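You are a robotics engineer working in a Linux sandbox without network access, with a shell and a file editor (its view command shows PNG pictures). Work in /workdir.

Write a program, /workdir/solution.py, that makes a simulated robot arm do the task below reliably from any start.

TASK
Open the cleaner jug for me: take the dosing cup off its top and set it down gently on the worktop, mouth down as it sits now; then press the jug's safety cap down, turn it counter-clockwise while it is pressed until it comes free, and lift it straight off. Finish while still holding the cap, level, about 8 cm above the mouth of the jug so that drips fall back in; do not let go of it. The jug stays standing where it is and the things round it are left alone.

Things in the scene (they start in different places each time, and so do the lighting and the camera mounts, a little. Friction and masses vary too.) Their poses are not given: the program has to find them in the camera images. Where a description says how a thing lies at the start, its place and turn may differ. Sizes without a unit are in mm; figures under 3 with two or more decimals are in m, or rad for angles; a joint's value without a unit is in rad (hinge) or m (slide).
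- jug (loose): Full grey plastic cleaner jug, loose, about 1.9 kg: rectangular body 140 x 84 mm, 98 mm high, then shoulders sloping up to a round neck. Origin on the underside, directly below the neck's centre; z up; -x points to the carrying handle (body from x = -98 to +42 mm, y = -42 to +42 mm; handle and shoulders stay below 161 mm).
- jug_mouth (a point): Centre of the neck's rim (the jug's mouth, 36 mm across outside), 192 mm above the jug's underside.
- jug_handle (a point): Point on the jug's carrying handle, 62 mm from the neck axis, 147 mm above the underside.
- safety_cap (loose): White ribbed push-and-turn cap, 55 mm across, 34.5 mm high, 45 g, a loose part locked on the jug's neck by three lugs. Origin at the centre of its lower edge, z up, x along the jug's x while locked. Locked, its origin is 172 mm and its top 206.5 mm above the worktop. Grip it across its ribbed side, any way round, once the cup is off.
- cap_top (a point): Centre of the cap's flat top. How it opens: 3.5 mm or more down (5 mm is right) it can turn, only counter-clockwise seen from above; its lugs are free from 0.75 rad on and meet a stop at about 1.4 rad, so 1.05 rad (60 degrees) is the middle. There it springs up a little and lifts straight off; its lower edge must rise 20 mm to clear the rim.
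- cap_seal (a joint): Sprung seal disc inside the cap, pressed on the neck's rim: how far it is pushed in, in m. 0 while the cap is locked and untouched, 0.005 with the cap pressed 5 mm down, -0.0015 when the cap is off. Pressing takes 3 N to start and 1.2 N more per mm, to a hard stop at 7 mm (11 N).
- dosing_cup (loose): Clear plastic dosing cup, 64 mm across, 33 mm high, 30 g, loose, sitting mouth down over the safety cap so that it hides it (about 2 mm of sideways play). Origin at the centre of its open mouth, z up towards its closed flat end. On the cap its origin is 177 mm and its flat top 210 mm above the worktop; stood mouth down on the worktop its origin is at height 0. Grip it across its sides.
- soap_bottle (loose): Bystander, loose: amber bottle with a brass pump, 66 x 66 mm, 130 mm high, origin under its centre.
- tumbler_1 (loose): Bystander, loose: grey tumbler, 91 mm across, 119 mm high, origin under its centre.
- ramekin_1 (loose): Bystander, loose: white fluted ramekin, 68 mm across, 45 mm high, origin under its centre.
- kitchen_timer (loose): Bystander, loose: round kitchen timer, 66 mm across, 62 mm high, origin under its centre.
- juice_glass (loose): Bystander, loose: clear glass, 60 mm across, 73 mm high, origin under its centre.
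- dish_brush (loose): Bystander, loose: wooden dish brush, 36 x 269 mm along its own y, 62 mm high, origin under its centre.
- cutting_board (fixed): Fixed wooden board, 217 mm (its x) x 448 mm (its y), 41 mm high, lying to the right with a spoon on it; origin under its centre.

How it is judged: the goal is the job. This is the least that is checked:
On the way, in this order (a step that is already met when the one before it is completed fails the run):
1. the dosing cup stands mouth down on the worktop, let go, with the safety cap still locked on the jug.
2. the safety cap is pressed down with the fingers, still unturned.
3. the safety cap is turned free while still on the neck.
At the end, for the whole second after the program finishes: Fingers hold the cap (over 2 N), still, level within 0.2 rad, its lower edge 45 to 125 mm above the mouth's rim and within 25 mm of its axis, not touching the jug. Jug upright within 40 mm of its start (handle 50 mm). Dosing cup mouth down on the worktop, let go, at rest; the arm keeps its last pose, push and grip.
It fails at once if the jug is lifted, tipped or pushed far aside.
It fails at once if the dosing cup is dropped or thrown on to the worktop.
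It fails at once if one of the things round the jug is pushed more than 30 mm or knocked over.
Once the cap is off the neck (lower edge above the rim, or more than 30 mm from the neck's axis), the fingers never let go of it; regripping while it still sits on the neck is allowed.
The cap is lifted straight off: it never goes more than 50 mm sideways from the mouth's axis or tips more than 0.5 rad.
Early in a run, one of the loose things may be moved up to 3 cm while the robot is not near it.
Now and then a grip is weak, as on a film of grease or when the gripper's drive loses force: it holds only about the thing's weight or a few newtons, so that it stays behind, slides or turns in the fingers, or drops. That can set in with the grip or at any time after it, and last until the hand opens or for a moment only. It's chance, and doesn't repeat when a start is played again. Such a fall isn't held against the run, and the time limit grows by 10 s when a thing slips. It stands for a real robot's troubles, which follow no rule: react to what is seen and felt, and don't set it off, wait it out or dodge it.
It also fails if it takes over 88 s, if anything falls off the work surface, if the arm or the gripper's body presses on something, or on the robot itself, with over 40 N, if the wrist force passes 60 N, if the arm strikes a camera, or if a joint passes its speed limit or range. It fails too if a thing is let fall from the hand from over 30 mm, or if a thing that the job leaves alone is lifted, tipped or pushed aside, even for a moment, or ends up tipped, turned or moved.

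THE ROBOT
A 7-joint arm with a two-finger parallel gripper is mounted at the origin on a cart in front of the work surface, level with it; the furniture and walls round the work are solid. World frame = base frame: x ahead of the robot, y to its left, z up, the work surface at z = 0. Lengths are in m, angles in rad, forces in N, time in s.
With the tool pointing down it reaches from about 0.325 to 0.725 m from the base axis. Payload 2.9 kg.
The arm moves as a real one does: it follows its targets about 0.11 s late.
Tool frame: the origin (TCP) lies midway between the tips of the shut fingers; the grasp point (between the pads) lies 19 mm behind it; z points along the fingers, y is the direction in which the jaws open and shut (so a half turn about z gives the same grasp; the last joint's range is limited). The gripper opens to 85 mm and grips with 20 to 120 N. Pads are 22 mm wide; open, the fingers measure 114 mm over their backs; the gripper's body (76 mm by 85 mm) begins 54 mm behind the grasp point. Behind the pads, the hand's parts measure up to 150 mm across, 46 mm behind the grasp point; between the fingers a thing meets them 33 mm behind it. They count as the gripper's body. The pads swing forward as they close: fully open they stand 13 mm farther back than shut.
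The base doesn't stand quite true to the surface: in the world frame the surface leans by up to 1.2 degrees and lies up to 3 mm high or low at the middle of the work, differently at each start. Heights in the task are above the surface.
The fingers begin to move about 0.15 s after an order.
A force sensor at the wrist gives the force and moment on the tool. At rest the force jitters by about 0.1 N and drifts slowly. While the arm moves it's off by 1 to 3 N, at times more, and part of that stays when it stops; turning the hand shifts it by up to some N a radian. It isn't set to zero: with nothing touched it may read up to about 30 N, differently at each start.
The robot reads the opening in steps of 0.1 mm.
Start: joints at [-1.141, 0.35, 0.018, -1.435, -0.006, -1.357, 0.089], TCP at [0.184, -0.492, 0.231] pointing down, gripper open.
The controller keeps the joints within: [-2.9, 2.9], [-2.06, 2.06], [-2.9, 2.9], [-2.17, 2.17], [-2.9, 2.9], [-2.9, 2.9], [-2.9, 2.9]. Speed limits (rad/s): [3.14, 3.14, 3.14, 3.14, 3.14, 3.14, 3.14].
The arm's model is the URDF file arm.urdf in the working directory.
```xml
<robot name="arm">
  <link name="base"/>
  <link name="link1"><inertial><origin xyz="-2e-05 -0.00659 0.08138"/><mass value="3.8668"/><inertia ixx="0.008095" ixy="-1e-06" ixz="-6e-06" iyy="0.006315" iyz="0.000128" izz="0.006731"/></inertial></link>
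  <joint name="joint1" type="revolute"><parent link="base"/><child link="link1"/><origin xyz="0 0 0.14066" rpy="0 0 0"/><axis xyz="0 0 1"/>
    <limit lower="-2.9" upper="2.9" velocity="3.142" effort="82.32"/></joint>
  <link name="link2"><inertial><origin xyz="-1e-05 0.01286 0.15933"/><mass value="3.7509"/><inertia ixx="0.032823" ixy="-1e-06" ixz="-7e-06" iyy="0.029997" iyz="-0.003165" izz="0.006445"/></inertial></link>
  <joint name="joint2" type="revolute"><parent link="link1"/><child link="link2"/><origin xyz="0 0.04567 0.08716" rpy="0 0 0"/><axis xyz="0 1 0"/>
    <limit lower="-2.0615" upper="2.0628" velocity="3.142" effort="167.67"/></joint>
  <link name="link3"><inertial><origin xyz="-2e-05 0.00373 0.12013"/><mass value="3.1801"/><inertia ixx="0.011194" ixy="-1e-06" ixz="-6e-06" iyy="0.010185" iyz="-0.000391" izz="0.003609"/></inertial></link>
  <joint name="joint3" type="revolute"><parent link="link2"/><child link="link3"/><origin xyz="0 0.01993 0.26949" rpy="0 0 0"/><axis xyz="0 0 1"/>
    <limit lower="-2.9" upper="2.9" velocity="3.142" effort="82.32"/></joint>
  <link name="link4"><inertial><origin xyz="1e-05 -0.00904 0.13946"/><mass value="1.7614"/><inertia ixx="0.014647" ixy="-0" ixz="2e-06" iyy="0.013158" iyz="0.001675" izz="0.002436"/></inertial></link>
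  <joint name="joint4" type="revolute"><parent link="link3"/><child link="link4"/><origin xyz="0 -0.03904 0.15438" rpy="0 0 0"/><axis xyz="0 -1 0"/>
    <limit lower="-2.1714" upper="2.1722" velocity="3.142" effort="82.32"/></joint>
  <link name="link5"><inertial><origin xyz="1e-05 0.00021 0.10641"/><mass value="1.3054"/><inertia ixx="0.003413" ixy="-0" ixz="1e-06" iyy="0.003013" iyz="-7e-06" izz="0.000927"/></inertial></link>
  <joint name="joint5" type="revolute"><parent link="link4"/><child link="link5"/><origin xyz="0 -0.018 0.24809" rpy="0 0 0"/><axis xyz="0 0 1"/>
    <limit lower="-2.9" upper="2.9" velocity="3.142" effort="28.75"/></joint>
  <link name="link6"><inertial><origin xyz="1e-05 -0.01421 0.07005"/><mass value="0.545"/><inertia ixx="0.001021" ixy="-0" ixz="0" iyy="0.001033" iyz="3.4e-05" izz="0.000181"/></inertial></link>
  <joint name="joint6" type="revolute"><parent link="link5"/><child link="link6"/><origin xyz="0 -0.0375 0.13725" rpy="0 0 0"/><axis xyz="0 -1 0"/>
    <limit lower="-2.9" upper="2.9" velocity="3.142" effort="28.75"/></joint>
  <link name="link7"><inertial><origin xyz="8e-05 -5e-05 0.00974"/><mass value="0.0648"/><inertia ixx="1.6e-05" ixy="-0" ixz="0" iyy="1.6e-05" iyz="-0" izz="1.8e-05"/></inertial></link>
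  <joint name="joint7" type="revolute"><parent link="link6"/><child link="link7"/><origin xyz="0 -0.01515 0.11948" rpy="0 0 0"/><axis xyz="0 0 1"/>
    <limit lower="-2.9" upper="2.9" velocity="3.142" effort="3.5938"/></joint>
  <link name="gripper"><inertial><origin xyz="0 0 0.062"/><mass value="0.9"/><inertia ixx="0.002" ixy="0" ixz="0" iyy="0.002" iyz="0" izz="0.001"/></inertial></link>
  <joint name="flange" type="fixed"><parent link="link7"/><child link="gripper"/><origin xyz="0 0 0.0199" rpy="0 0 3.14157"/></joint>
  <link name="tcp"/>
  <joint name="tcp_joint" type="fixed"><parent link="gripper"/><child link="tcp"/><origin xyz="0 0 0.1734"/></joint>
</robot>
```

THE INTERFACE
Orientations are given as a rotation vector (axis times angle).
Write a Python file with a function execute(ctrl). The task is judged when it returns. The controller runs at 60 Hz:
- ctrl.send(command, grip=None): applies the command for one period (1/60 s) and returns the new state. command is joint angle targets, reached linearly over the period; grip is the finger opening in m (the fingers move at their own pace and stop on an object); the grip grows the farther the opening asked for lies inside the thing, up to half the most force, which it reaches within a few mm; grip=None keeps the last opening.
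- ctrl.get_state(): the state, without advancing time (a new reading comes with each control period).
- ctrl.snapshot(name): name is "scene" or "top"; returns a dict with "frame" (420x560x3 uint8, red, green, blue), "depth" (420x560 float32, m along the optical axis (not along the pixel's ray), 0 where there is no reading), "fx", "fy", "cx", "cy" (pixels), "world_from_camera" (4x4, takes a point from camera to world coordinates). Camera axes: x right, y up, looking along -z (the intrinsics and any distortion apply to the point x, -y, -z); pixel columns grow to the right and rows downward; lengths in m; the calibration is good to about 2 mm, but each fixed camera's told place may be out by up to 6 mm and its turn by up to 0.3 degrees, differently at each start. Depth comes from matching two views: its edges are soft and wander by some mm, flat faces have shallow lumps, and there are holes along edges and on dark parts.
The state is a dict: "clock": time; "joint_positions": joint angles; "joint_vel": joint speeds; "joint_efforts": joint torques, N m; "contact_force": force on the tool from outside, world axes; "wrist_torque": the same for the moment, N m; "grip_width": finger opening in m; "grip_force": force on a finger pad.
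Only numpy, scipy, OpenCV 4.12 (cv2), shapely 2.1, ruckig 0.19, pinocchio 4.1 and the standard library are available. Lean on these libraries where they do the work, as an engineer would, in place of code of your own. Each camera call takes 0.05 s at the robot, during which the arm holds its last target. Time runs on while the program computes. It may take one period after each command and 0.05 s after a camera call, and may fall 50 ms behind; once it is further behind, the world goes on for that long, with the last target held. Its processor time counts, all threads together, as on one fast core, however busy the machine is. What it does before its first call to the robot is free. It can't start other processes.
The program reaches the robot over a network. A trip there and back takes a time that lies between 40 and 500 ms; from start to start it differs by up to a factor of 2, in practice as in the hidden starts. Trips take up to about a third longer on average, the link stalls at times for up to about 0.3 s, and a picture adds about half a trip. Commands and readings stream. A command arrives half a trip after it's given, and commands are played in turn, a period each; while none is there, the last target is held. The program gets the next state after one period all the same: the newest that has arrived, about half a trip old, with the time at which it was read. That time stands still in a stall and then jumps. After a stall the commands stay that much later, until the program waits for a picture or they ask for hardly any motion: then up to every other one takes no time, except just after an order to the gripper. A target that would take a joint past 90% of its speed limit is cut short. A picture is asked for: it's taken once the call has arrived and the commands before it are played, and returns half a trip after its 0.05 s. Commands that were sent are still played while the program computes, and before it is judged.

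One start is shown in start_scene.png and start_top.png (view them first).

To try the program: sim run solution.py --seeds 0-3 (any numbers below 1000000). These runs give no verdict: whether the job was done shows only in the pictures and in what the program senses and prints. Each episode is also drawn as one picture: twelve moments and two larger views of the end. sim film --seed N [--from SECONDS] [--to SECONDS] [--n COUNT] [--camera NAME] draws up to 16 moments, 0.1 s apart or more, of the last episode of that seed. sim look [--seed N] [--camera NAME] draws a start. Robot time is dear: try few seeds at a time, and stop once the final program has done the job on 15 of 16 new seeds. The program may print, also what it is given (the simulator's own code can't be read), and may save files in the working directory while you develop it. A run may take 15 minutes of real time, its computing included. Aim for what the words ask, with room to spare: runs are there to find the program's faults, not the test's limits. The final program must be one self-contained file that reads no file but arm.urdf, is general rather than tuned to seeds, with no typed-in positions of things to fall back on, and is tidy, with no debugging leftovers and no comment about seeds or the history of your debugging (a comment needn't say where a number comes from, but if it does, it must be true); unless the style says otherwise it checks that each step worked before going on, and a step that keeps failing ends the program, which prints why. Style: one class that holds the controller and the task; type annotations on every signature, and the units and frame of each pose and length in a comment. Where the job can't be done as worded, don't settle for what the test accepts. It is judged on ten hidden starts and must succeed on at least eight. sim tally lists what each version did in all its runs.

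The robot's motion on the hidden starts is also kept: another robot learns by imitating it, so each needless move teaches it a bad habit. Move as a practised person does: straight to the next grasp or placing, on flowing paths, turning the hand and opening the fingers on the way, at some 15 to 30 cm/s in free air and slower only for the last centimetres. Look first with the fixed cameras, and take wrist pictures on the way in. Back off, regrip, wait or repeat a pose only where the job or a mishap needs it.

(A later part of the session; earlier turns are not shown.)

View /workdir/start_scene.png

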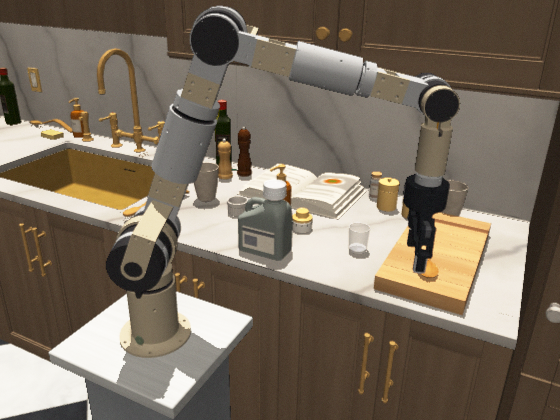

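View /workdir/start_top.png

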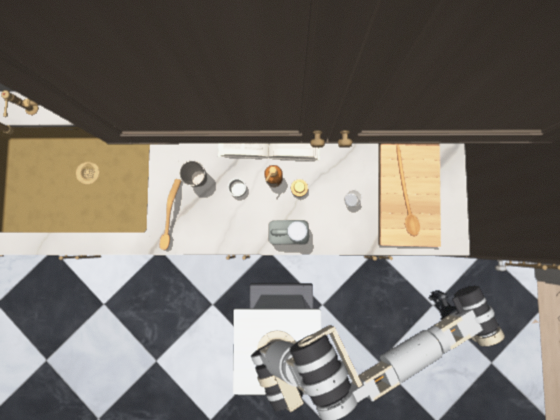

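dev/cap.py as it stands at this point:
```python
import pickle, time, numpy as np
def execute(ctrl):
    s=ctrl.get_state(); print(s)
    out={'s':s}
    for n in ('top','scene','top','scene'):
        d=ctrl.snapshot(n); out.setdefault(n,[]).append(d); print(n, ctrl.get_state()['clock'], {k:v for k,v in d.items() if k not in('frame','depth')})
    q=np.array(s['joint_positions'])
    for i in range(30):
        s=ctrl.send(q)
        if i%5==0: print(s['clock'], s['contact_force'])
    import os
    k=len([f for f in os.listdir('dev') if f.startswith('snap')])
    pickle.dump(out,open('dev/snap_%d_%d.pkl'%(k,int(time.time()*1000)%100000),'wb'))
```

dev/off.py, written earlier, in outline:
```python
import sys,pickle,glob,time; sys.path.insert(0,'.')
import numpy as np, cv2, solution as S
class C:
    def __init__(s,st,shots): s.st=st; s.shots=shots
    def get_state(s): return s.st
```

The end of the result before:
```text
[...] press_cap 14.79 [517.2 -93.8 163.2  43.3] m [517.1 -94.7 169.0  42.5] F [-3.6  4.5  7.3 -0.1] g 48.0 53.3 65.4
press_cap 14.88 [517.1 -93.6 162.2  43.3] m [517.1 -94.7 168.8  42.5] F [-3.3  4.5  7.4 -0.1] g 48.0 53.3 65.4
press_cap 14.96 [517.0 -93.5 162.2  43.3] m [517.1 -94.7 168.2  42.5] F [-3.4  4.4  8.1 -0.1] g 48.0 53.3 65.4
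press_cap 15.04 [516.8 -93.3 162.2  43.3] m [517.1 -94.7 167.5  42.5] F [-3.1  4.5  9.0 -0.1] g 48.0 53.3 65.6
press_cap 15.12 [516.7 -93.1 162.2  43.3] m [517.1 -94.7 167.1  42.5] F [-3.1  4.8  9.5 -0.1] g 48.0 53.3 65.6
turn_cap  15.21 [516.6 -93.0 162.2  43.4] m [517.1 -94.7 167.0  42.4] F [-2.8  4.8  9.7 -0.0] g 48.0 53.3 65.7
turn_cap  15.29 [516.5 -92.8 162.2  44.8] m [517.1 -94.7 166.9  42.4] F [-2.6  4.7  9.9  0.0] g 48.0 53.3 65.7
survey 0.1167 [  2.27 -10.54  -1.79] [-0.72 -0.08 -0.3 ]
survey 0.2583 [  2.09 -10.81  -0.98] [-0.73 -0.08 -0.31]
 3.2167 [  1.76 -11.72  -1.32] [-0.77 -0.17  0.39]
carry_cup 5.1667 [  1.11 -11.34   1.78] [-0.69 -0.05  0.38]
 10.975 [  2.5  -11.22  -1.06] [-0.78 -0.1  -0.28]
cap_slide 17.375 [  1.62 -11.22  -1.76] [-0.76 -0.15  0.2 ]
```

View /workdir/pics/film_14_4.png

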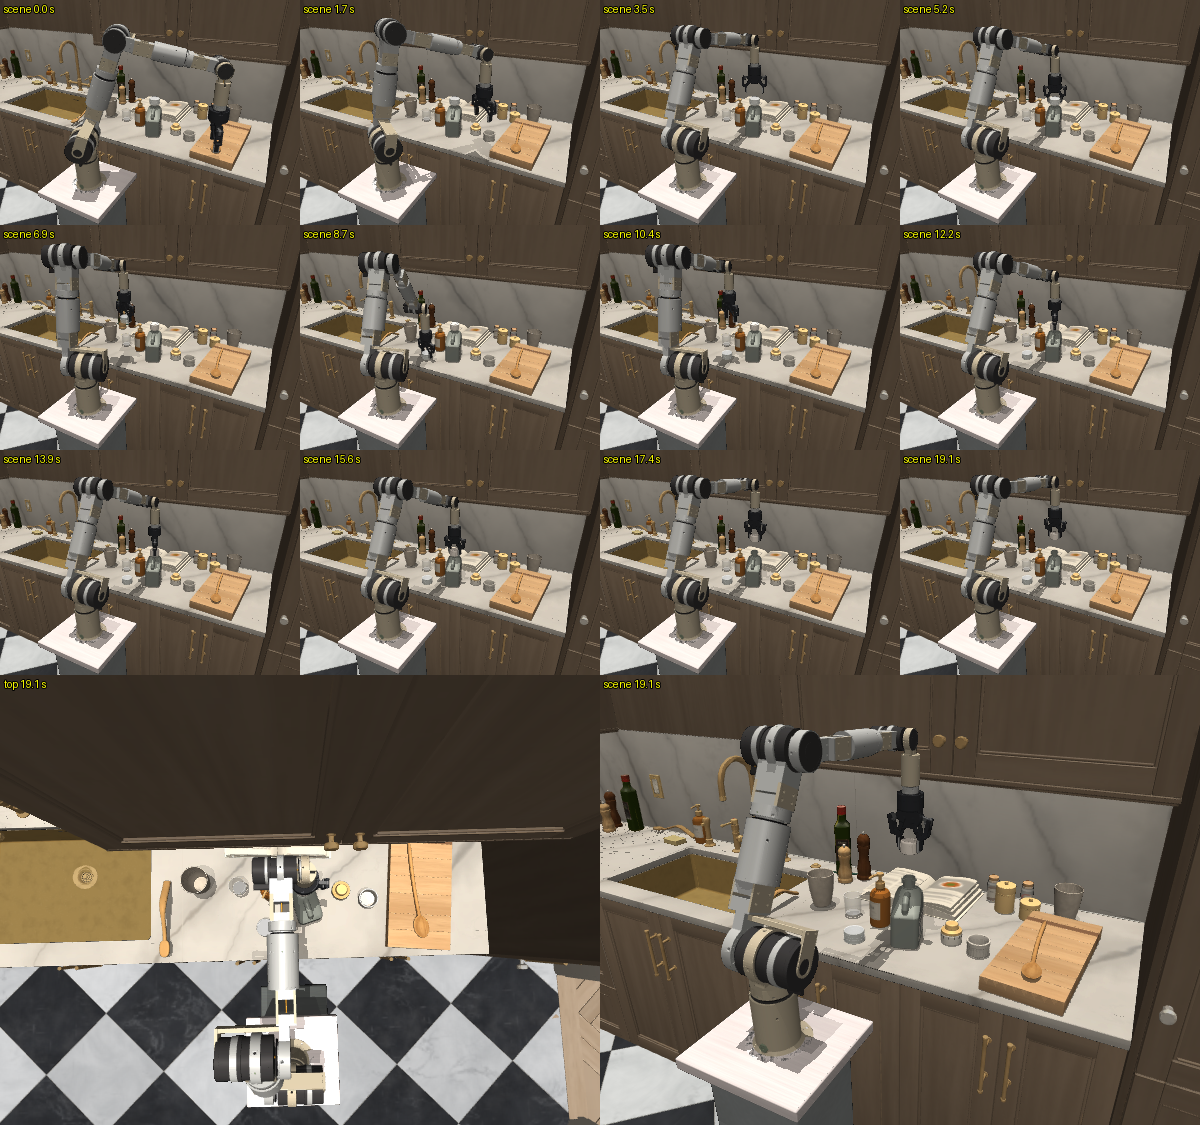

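```bash
cd /workdir; rm dev/snap_*; cat > dev/cap.py <<'E'
import pickle, time, numpy as np
def execute(ctrl):
    out={'s':ctrl.get_state()}
    for n in ('top','scene'): out[n]=[ctrl.snapshot(n)]
    k=int(abs(out['s']['contact_force'][0])*1e5); print(k)
    pickle.dump(out,open('dev/snap_%d.pkl'%k,'wb'))
E
sim run dev/cap.py --seeds 10-33 | grep -A3 '^seed.*ran' | grep -v -e peaks -e printed -e '^--' | paste - - | awk '{print $2,$NF}' | tr -d : > dev/seeds.txt
cat > dev/sv.py <<'E'
import sys; sys.path.insert(0,'dev')
from off import *
ims=[]
for line in open('dev/seeds.txt'):
    sd,k=line.split(); o=pickle.load(open('dev/snap_%s.pkl'%k,'rb'))
    j=S.JugOpener(C(o['s'],{n:o[n][0] for n in('top','scene')})); j.survey(); sp=j.free_spot()
    room=S.ndimage.distance_transform_edt(~j.blocked)*S.CELL
    gap=min(room[tuple(j.cells(sp[:2]+t*j.direction(sp[2])))] for t in(-.04,-.02,0,.02,.04))-.042
    print(sd,j.axis,j.scene_shift,j.cupboard_x.round(3),sp,'gap %.3f'%gap,[round(j.find_on_neck(o[n][0],j.axis,th,9)[1],2) for n in('top','scene') for th in (S.CUP,S.CAP)])
    im=np.dstack([j.blocked*255,j.beyond_edge*255,j.blocked*255]).astype('u1').copy()
    c=(sp[:2]-[S.GRID_X[0],S.GRID_Y[0]])/S.CELL; e=10*np.array([np.cos(sp[2]),np.sin(sp[2])])
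    cv2.line(im,tuple((c-e)[::-1].astype(int).tolist()),tuple((c+e)[::-1].astype(int).tolist()),(0,128,255),21)
    ims.append(cv2.resize(im[::-1,::-1],None,fx=2,fy=2,interpolation=0))
cv2.imwrite('dev/z.png',np.vstack([np.hstack(ims[i:i+4]) for i in range(0,24,4)]))
P=j.points(o['top'][0]).reshape(-1,3); K=P[(P[:,0]>.55)&(P[:,0]<.64)&(P[:,2]>.45)&(P[:,2]<.7)&(abs(P[:,1])<.4)]
for y in np.arange(-.26,-.06,.01):
    m=abs(K[:,1]-y)<.005
    if m.any(): print(round(y,2),K[m,0].min().round(3),np.median(K[m,2]).round(3),m.sum())
L,Ps=pickle.load(open('dev/log_015623.pkl','rb')); j=S.JugOpener(C(Ps[0][3],{'top':Ps[0][2],'scene':Ps[1][2]})); j.survey(); j.state=Ps[3][3]; h=j.measured_pose(); P=j.points(Ps[3][2]).reshape(-1,3)-h[:3]; print(h)
K=P[(P[:,2]>.28)&(P[:,2]<.4)&(abs(P[:,0])<.07)&(abs(P[:,1])<.2)]
for y in np.arange(-.06,.16,.01):
    m=abs(K[:,1]-y)<.005
    if m.any(): print(round(y,2),K[m,0].max().round(3),K[m,2].max().round(3),m.sum())
E
python3 dev/sv.py
```

View /workdir/dev/z.png

```text
10 [ 0.4519 -0.0689] [-0.0132 -0.0039] 0.63 [0.464  0.156  0.8486] gap 0.040 [8.38, 6.12, 4.3, 3.79]
11 [ 0.4493 -0.139 ] [0.009  0.0041] 0.614 [0.448  0.084  1.1909] gap 0.042 [7.28, 6.17, 5.41, 4.32]
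12 [0.4231 0.0975] [0.0029 0.006 ] 0.626 [ 0.488  -0.02    0.5954] gap 0.040 [6.62, 6.29, 5.76, 5.25]
13 [0.5135 0.0683] [ 0.0034 -0.0001] 0.629 [ 0.456  -0.072   2.1076] gap 0.040 [7.88, 6.04, 6.32, 6.2]
14 [0.5762 0.0439] [-0.0062 -0.0046] 0.62 [ 0.5   -0.124  0.497] gap 0.041 [8.04, 6.58, 4.65, 5.47]
15 [ 0.4467 -0.0117] [0.     0.0079] 0.625 [ 0.464  -0.156   0.5012] gap 0.040 [6.77, 6.05, 5.1, 4.6]
16 [ 0.4123 -0.1586] [-0.0094 -0.0059] 0.62 [0.5    0.028  2.0001] gap 0.040 [6.72, 6.28, 4.48, 4.16]
17 [ 0.478  -0.0064] [-0.0054 -0.0017] 0.618 [0.464  0.152  0.5077] gap 0.040 [7.46, 6.7, 5.58, 4.86]
18 [0.5309 0.0162] [-0.011   0.0033] 0.629 [ 0.488  -0.16    0.8918] gap 0.042 [7.15, 6.59, 5.47, 5.36]
19 [0.5004 0.037 ] [0.0115 0.005 ] 0.627 [0.476 0.196 0.533] gap 0.040 [6.93, 6.49, 6.16, 5.53]
20 [ 0.5704 -0.0487] [-0.0079 -0.0025] 0.627 [ 0.444  -0.004   1.2297] gap 0.040 [6.67, 5.57, 3.95, 4.99]
21 [ 0.4869 -0.0647] [-0.0145 -0.005 ] 0.631 [0.46  0.076 0.457] gap 0.040 [7.65, 6.07, 5.18, 4.85]
22 [ 0.4939 -0.0636] [0.0167 0.0061] 0.619 [ 0.48   -0.22    0.4406] gap 0.040 [7.59, 6.45, 4.88, 4.37]
23 [ 0.5218 -0.0263] [-0.0046 -0.0037] 0.626 [ 0.428 -0.168  2.054] gap 0.028 [7.4, 6.07, 4.05, 4.44]
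24 [0.4664 0.063 ] [0.0061 0.0096] 0.623 [0.452  0.224  0.5451] gap 0.040 [6.07, 6.21, 5.82, 5.73]
25 [ 0.4467 -0.168 ] [0.003  0.0071] 0.624 [ 0.448  -0.028   0.4051] gap 0.040 [7.28, 5.58, 4.89, 4.67]
26 [0.5074 0.0049] [0.0095 0.0045] 0.626 [0.44   0.132  0.4822] gap 0.042 [7.56, 6.45, 5.12, 5.56]
27 [ 0.51   -0.1569] [ 0.004  -0.0057] 0.63 [0.444  0.02   0.3766] gap 0.040 [6.85, 6.3, 5.22, 4.83]
28 [0.4726 0.0746] [0.008  0.0074] 0.622 [ 0.46   -0.088   0.5487] gap 0.042 [7.89, 5.99, 6.38, 5.98]
29 [0.5196 0.0765] [-0.0161  0.0009] 0.623 [ 0.464  -0.072   2.1193] gap 0.040 [7.07, 6.4, 5.7, 4.96]
30 [0.5339 0.0145] [-0.0024 -0.0059] 0.62 [0.476  0.212  1.2785] gap 0.040 [7.26, 6.53, 4.8, 5.19]
31 [ 0.433  -0.1469] [0.0091 0.0006] 0.629 [ 0.508  -0.012   1.9968] gap 0.040 [7.6, 6.34, 4.75, 4.3]
32 [ 0.533  -0.0491] [0.0085 0.011 ] 0.624 [ 0.476  -0.192   0.4642] gap 0.040 [6.09, 6.18, 5.25, 4.79]
33 [ 0.4798 -0.026 ] [-0.0017  0.009 ] 0.626 [0.456  0.12   0.4845] gap 0.040 [7.41, 6.11, 4.83, 4.04]
-0.18 0.615 0.581 32
-0.17 0.616 0.582 44
-0.16 0.616 0.573 31
-0.12 0.622 0.573 13
-0.11 0.62 0.587 39
-0.1 0.623 0.579 35
-0.09 0.632 0.544 3
[0.5329 0.0068 0.1783 2.0562]
-0.01 -0.01 0.311 11
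0.0 0.016 0.34 76
0.01 0.016 0.34 66
0.02 0.013 0.335 81
0.03 0.019 0.35 145
0.04 0.02 0.35 143
0.05 0.02 0.349 145
0.06 0.016 0.348 138
0.07 0.012 0.345 87
0.08 0.009 0.339 83
0.09 0.007 0.339 82
0.1 0.008 0.337 76
0.11 0.009 0.333 29
```

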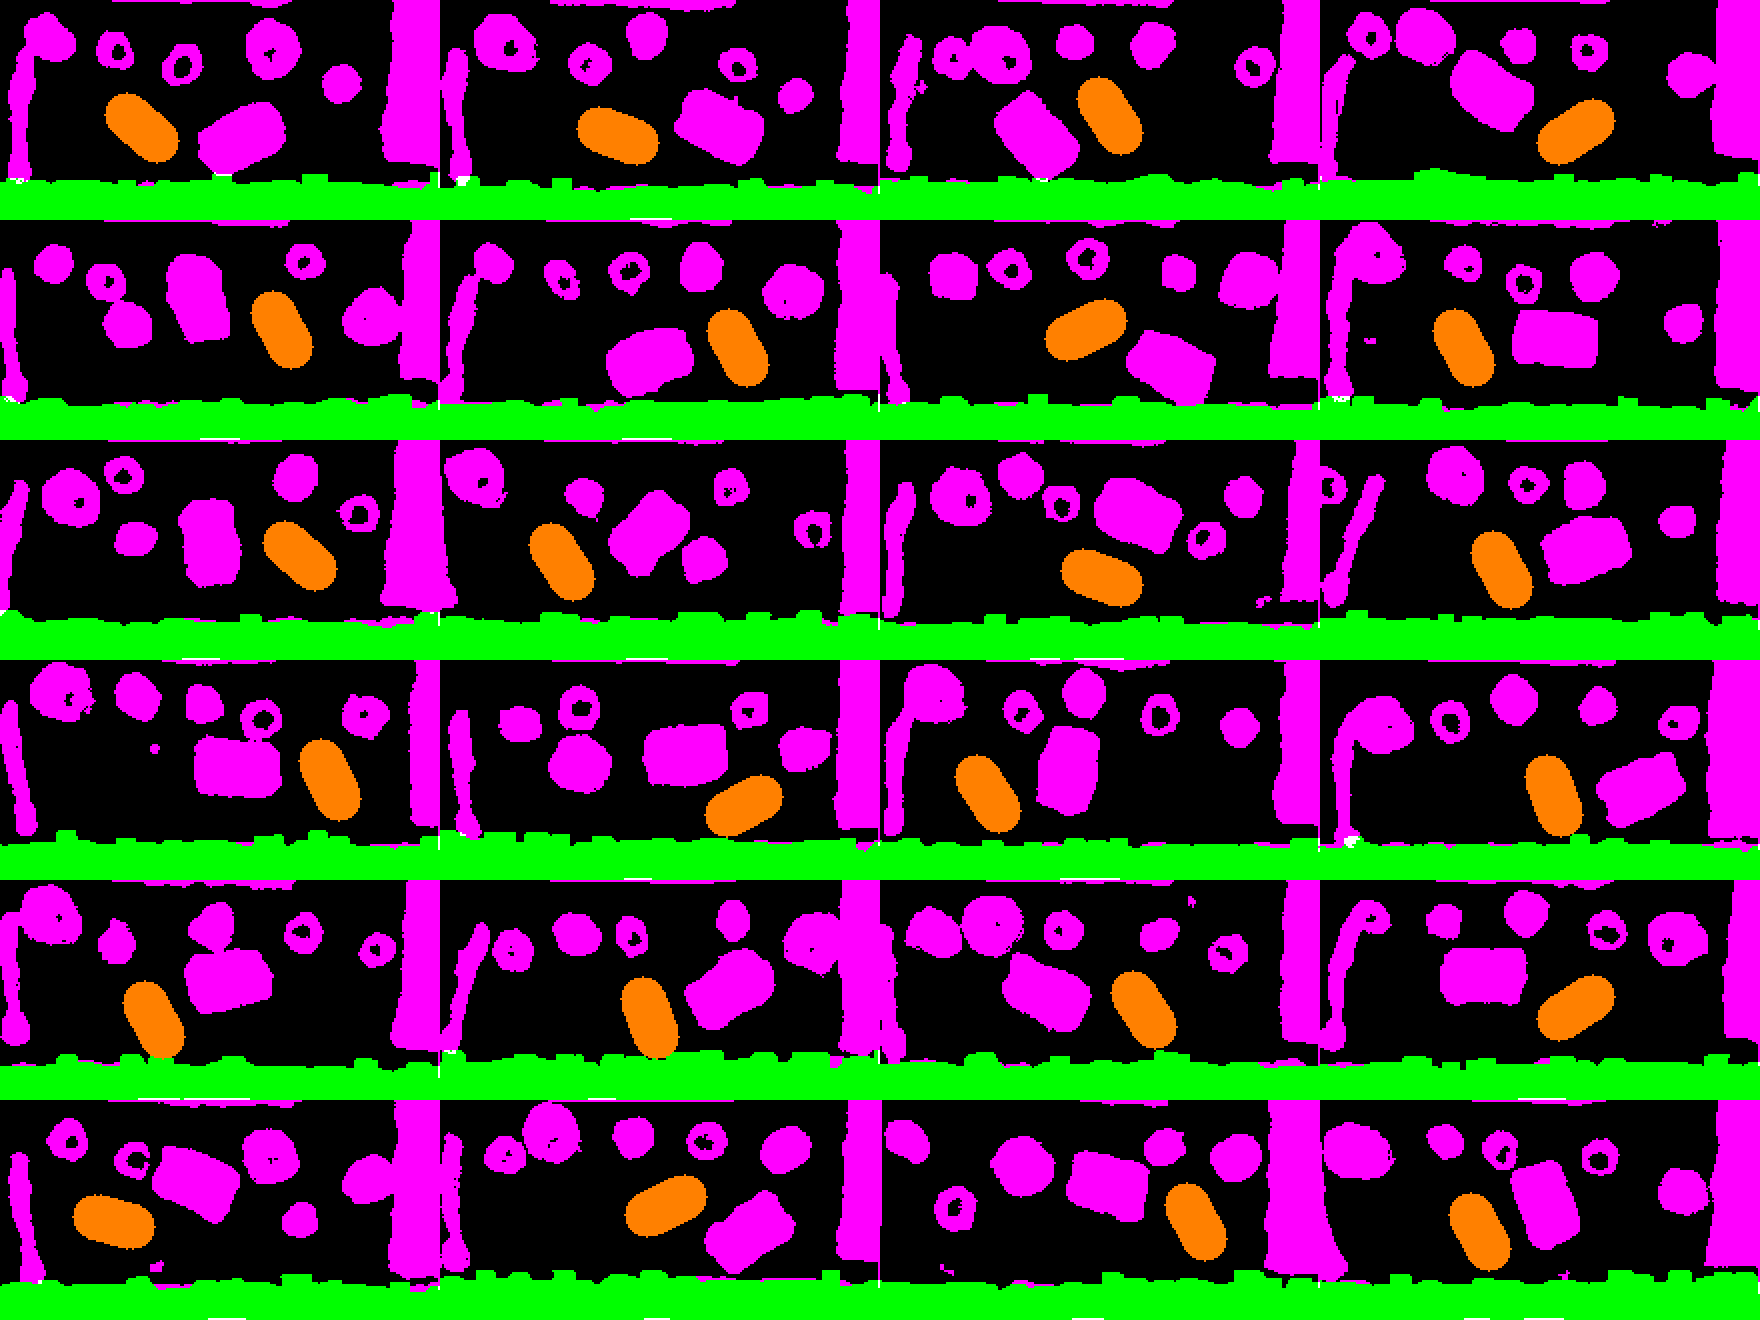

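```bash
cd /workdir; cat > dev/sv2.py <<'E'
import sys; sys.path.insert(0,'dev')
from off import *
ims=[]
for line in open('dev/seeds.txt'):
    sd,k=line.split(); o=pickle.load(open('dev/snap_%s.pkl'%k,'rb')); shot=o['scene'][0]
    j=S.JugOpener(C(o['s'],{n:o[n][0] for n in('top','scene')})); j.survey()
    g=j.axis-j.scene_shift
    u,v=j.project(shot,np.r_[g,.19]).astype(int)-[20,16]; Z=8
    im=cv2.resize(shot['frame'][v:v+32,u:u+40,::-1],None,fx=Z,fy=Z,interpolation=0); r=[]
    for th,col in((S.CUP,(0,0,255)),(S.CAP,(255,0,0))):
        e=j.outline(shot,g,th); sh,sc=j.match(shot,e,(14,8)); r+=[sh,round(sc,2)]
        for q in j.project(shot,e[:,:3])+sh: cv2.circle(im,tuple(((q-[u,v]+.5)*Z).astype(int).tolist()),1,col,-1)
    print(sd,*r); cv2.putText(im,sd,(3,18),0,.6,(0,255,0),2); ims.append(im)
cv2.imwrite('dev/z.png',np.vstack([np.hstack(ims[i:i+6]) for i in range(0,24,6)]))
import pinocchio as pin
for p in ([.57,-.17],[.58,-.1],[.58,-.05]):
  j.joints=np.array([0,.5,0,-1.3,0,-1.3,0.])
  for q3 in (0,.2,.4,.6,.8,1.):
    j.joints[2]=q3
    for _ in range(6): j.joints=j.solve_joints(np.r_[p,.27,1.5])
    pin.forwardKinematics(j.model,j.data,j.joints); print(p,j.joints,-j.data.oMi[6].rotation[:,1]*-1,j.data.oMi[6].translation)
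E
python3 dev/sv2.py
```

View /workdir/dev/z.png

```text
10 [0.    0.125] 4.51 [ 1.125 -0.375] 3.73
11 [ 0.    -0.125] 5.31 [-0.75  -0.875] 4.4
12 [0. 0.] 5.69 [ 0.375 -0.625] 5.31
13 [-0.125 -0.125] 6.36 [ 0.875 -0.75 ] 6.28
14 [0. 0.] 4.85 [ 0.125 -0.75 ] 5.55
15 [0.125 0.   ] 5.07 [ 0.    -0.875] 4.64
16 [-0.125  0.   ] 4.62 [-0.25  -0.125] 4.16
17 [0.    0.125] 5.62 [-0.75 -0.5 ] 4.77
18 [0.125 0.125] 5.53 [ 1.125 -0.875] 5.27
19 [-0.125 -0.125] 6.02 [-0.125 -1.   ] 5.65
20 [0.    0.125] 4.12 [-0.875 -0.875] 4.99
21 [0.    0.125] 5.3 [-0.125  0.   ] 4.77
22 [-0.125 -0.125] 4.75 [ 0.    -0.625] 4.46
23 [0. 0.] 4.15 [ 0.125 -0.875] 4.42
24 [0. 0.] 5.68 [-0.5   -0.625] 5.87
25 [0.25  0.125] 4.81 [ 0.75 -0.75] 4.72
26 [ 0.625 -0.125] 4.97 [-0.75  -0.875] 5.66
27 [0. 0.] 5.2 [ 0.875 -0.375] 4.84
28 [0. 0.] 6.24 [ 0.375 -1.   ] 6.15
29 [0. 0.] 5.85 [ 1.625 -0.75 ] 4.94
30 [0. 0.] 4.84 [ 1.25  -1.125] 5.19
31 [ 0.    -0.125] 4.69 [ 0.375 -0.375] 4.36
32 [ 0.    -0.125] 5.25 [-0.125  0.25 ] 4.83
33 [0. 0.] 4.84 [-1.25 -0.5 ] 4.05
[0.57, -0.17] [-0.2097  0.5148  0.     -1.0902 -0.0061 -1.5382 -0.1386] [ 0.2079  0.9781 -0.0061] [ 0.5748 -0.1519  0.5838]
[0.57, -0.17] [-0.3296  0.4821  0.2    -1.1348 -0.0983 -1.535  -0.0774] [ 0.1477  0.989  -0.006 ] [ 0.5739 -0.1517  0.5838]
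[0.57, -0.17] [-0.457   0.4606  0.4    -1.1791 -0.18   -1.5366 -0.0175] [ 0.0882  0.9961 -0.0059] [ 0.573  -0.1516  0.5838]
[0.57, -0.17] [-0.588   0.451   0.6    -1.2218 -0.2545 -1.5431  0.0426] [ 0.0282  0.9996 -0.0057] [ 0.5721 -0.1516  0.5838]
[0.57, -0.17] [-0.7185  0.4545  0.8    -1.2621 -0.326  -1.5554  0.105 ] [-0.0342  0.9994 -0.0056] [ 0.5711 -0.1516  0.5838]
[0.57, -0.17] [-0.8438  0.4739  1.     -1.2989 -0.3995 -1.5756  0.1722] [-0.1012  0.9949 -0.0053] [ 0.5701 -0.1516  0.5838]
[0.58, -0.1] [-0.0899  0.4994  0.     -1.1149 -0.0059 -1.5296 -0.0189] [ 0.0895  0.996  -0.0059] [ 0.583  -0.0816  0.5834]
[0.58, -0.1] [-0.2124  0.4668  0.2    -1.1592 -0.0954 -1.5265  0.0419] [ 0.0289  0.9996 -0.0057] [ 0.5821 -0.0816  0.5834]
[0.58, -0.1] [-0.3422  0.4453  0.4    -1.2029 -0.1743 -1.5281  0.1012] [-0.0304  0.9995 -0.0056] [ 0.5812 -0.0816  0.5834]
[0.58, -0.1] [-0.4754  0.4355  0.6    -1.2452 -0.2461 -1.5342  0.1606] [-0.0897  0.996  -0.0054] [ 0.5803 -0.0816  0.5834]
[0.58, -0.1] [-0.6081  0.4385  0.8    -1.2849 -0.3148 -1.5459  0.2224] [-0.151   0.9885 -0.0052] [ 0.5793 -0.0817  0.5834]
[0.58, -0.1] [-0.7355  0.4573  1.     -1.3214 -0.3856 -1.5651  0.2889] [-0.2164  0.9763 -0.0049] [ 0.5783 -0.0819  0.5834]
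[0.58, -0.05] [-0.0045  0.4834  0.     -1.1399 -0.0057 -1.5211  0.0666] [ 0.0042  1.     -0.0057] [ 0.5817 -0.0316  0.5831]
[0.58, -0.05] [-0.1296  0.4509  0.2    -1.1837 -0.0923 -1.5181  0.1268] [-0.056   0.9984 -0.0055] [ 0.5808 -0.0316  0.5831]
[0.58, -0.05] [-0.2617  0.4294  0.4    -1.227  -0.1684 -1.5196  0.1853] [-0.1143  0.9934 -0.0053] [ 0.5799 -0.0317  0.5831]
[0.58, -0.05] [-0.3972  0.4193  0.6    -1.2688 -0.2373 -1.5254  0.244 ] [-0.1723  0.985  -0.0051] [ 0.579  -0.0318  0.5831]
[0.58, -0.05] [-0.5322  0.4218  0.8    -1.308  -0.3032 -1.5363  0.3048] [-0.2319  0.9727 -0.0048] [ 0.5781 -0.032   0.5831]
[0.58, -0.05] [-0.6618  0.4398  1.     -1.344  -0.3711 -1.5545  0.3706] [-0.2953  0.9554 -0.0046] [ 0.5772 -0.0322  0.5831]
```

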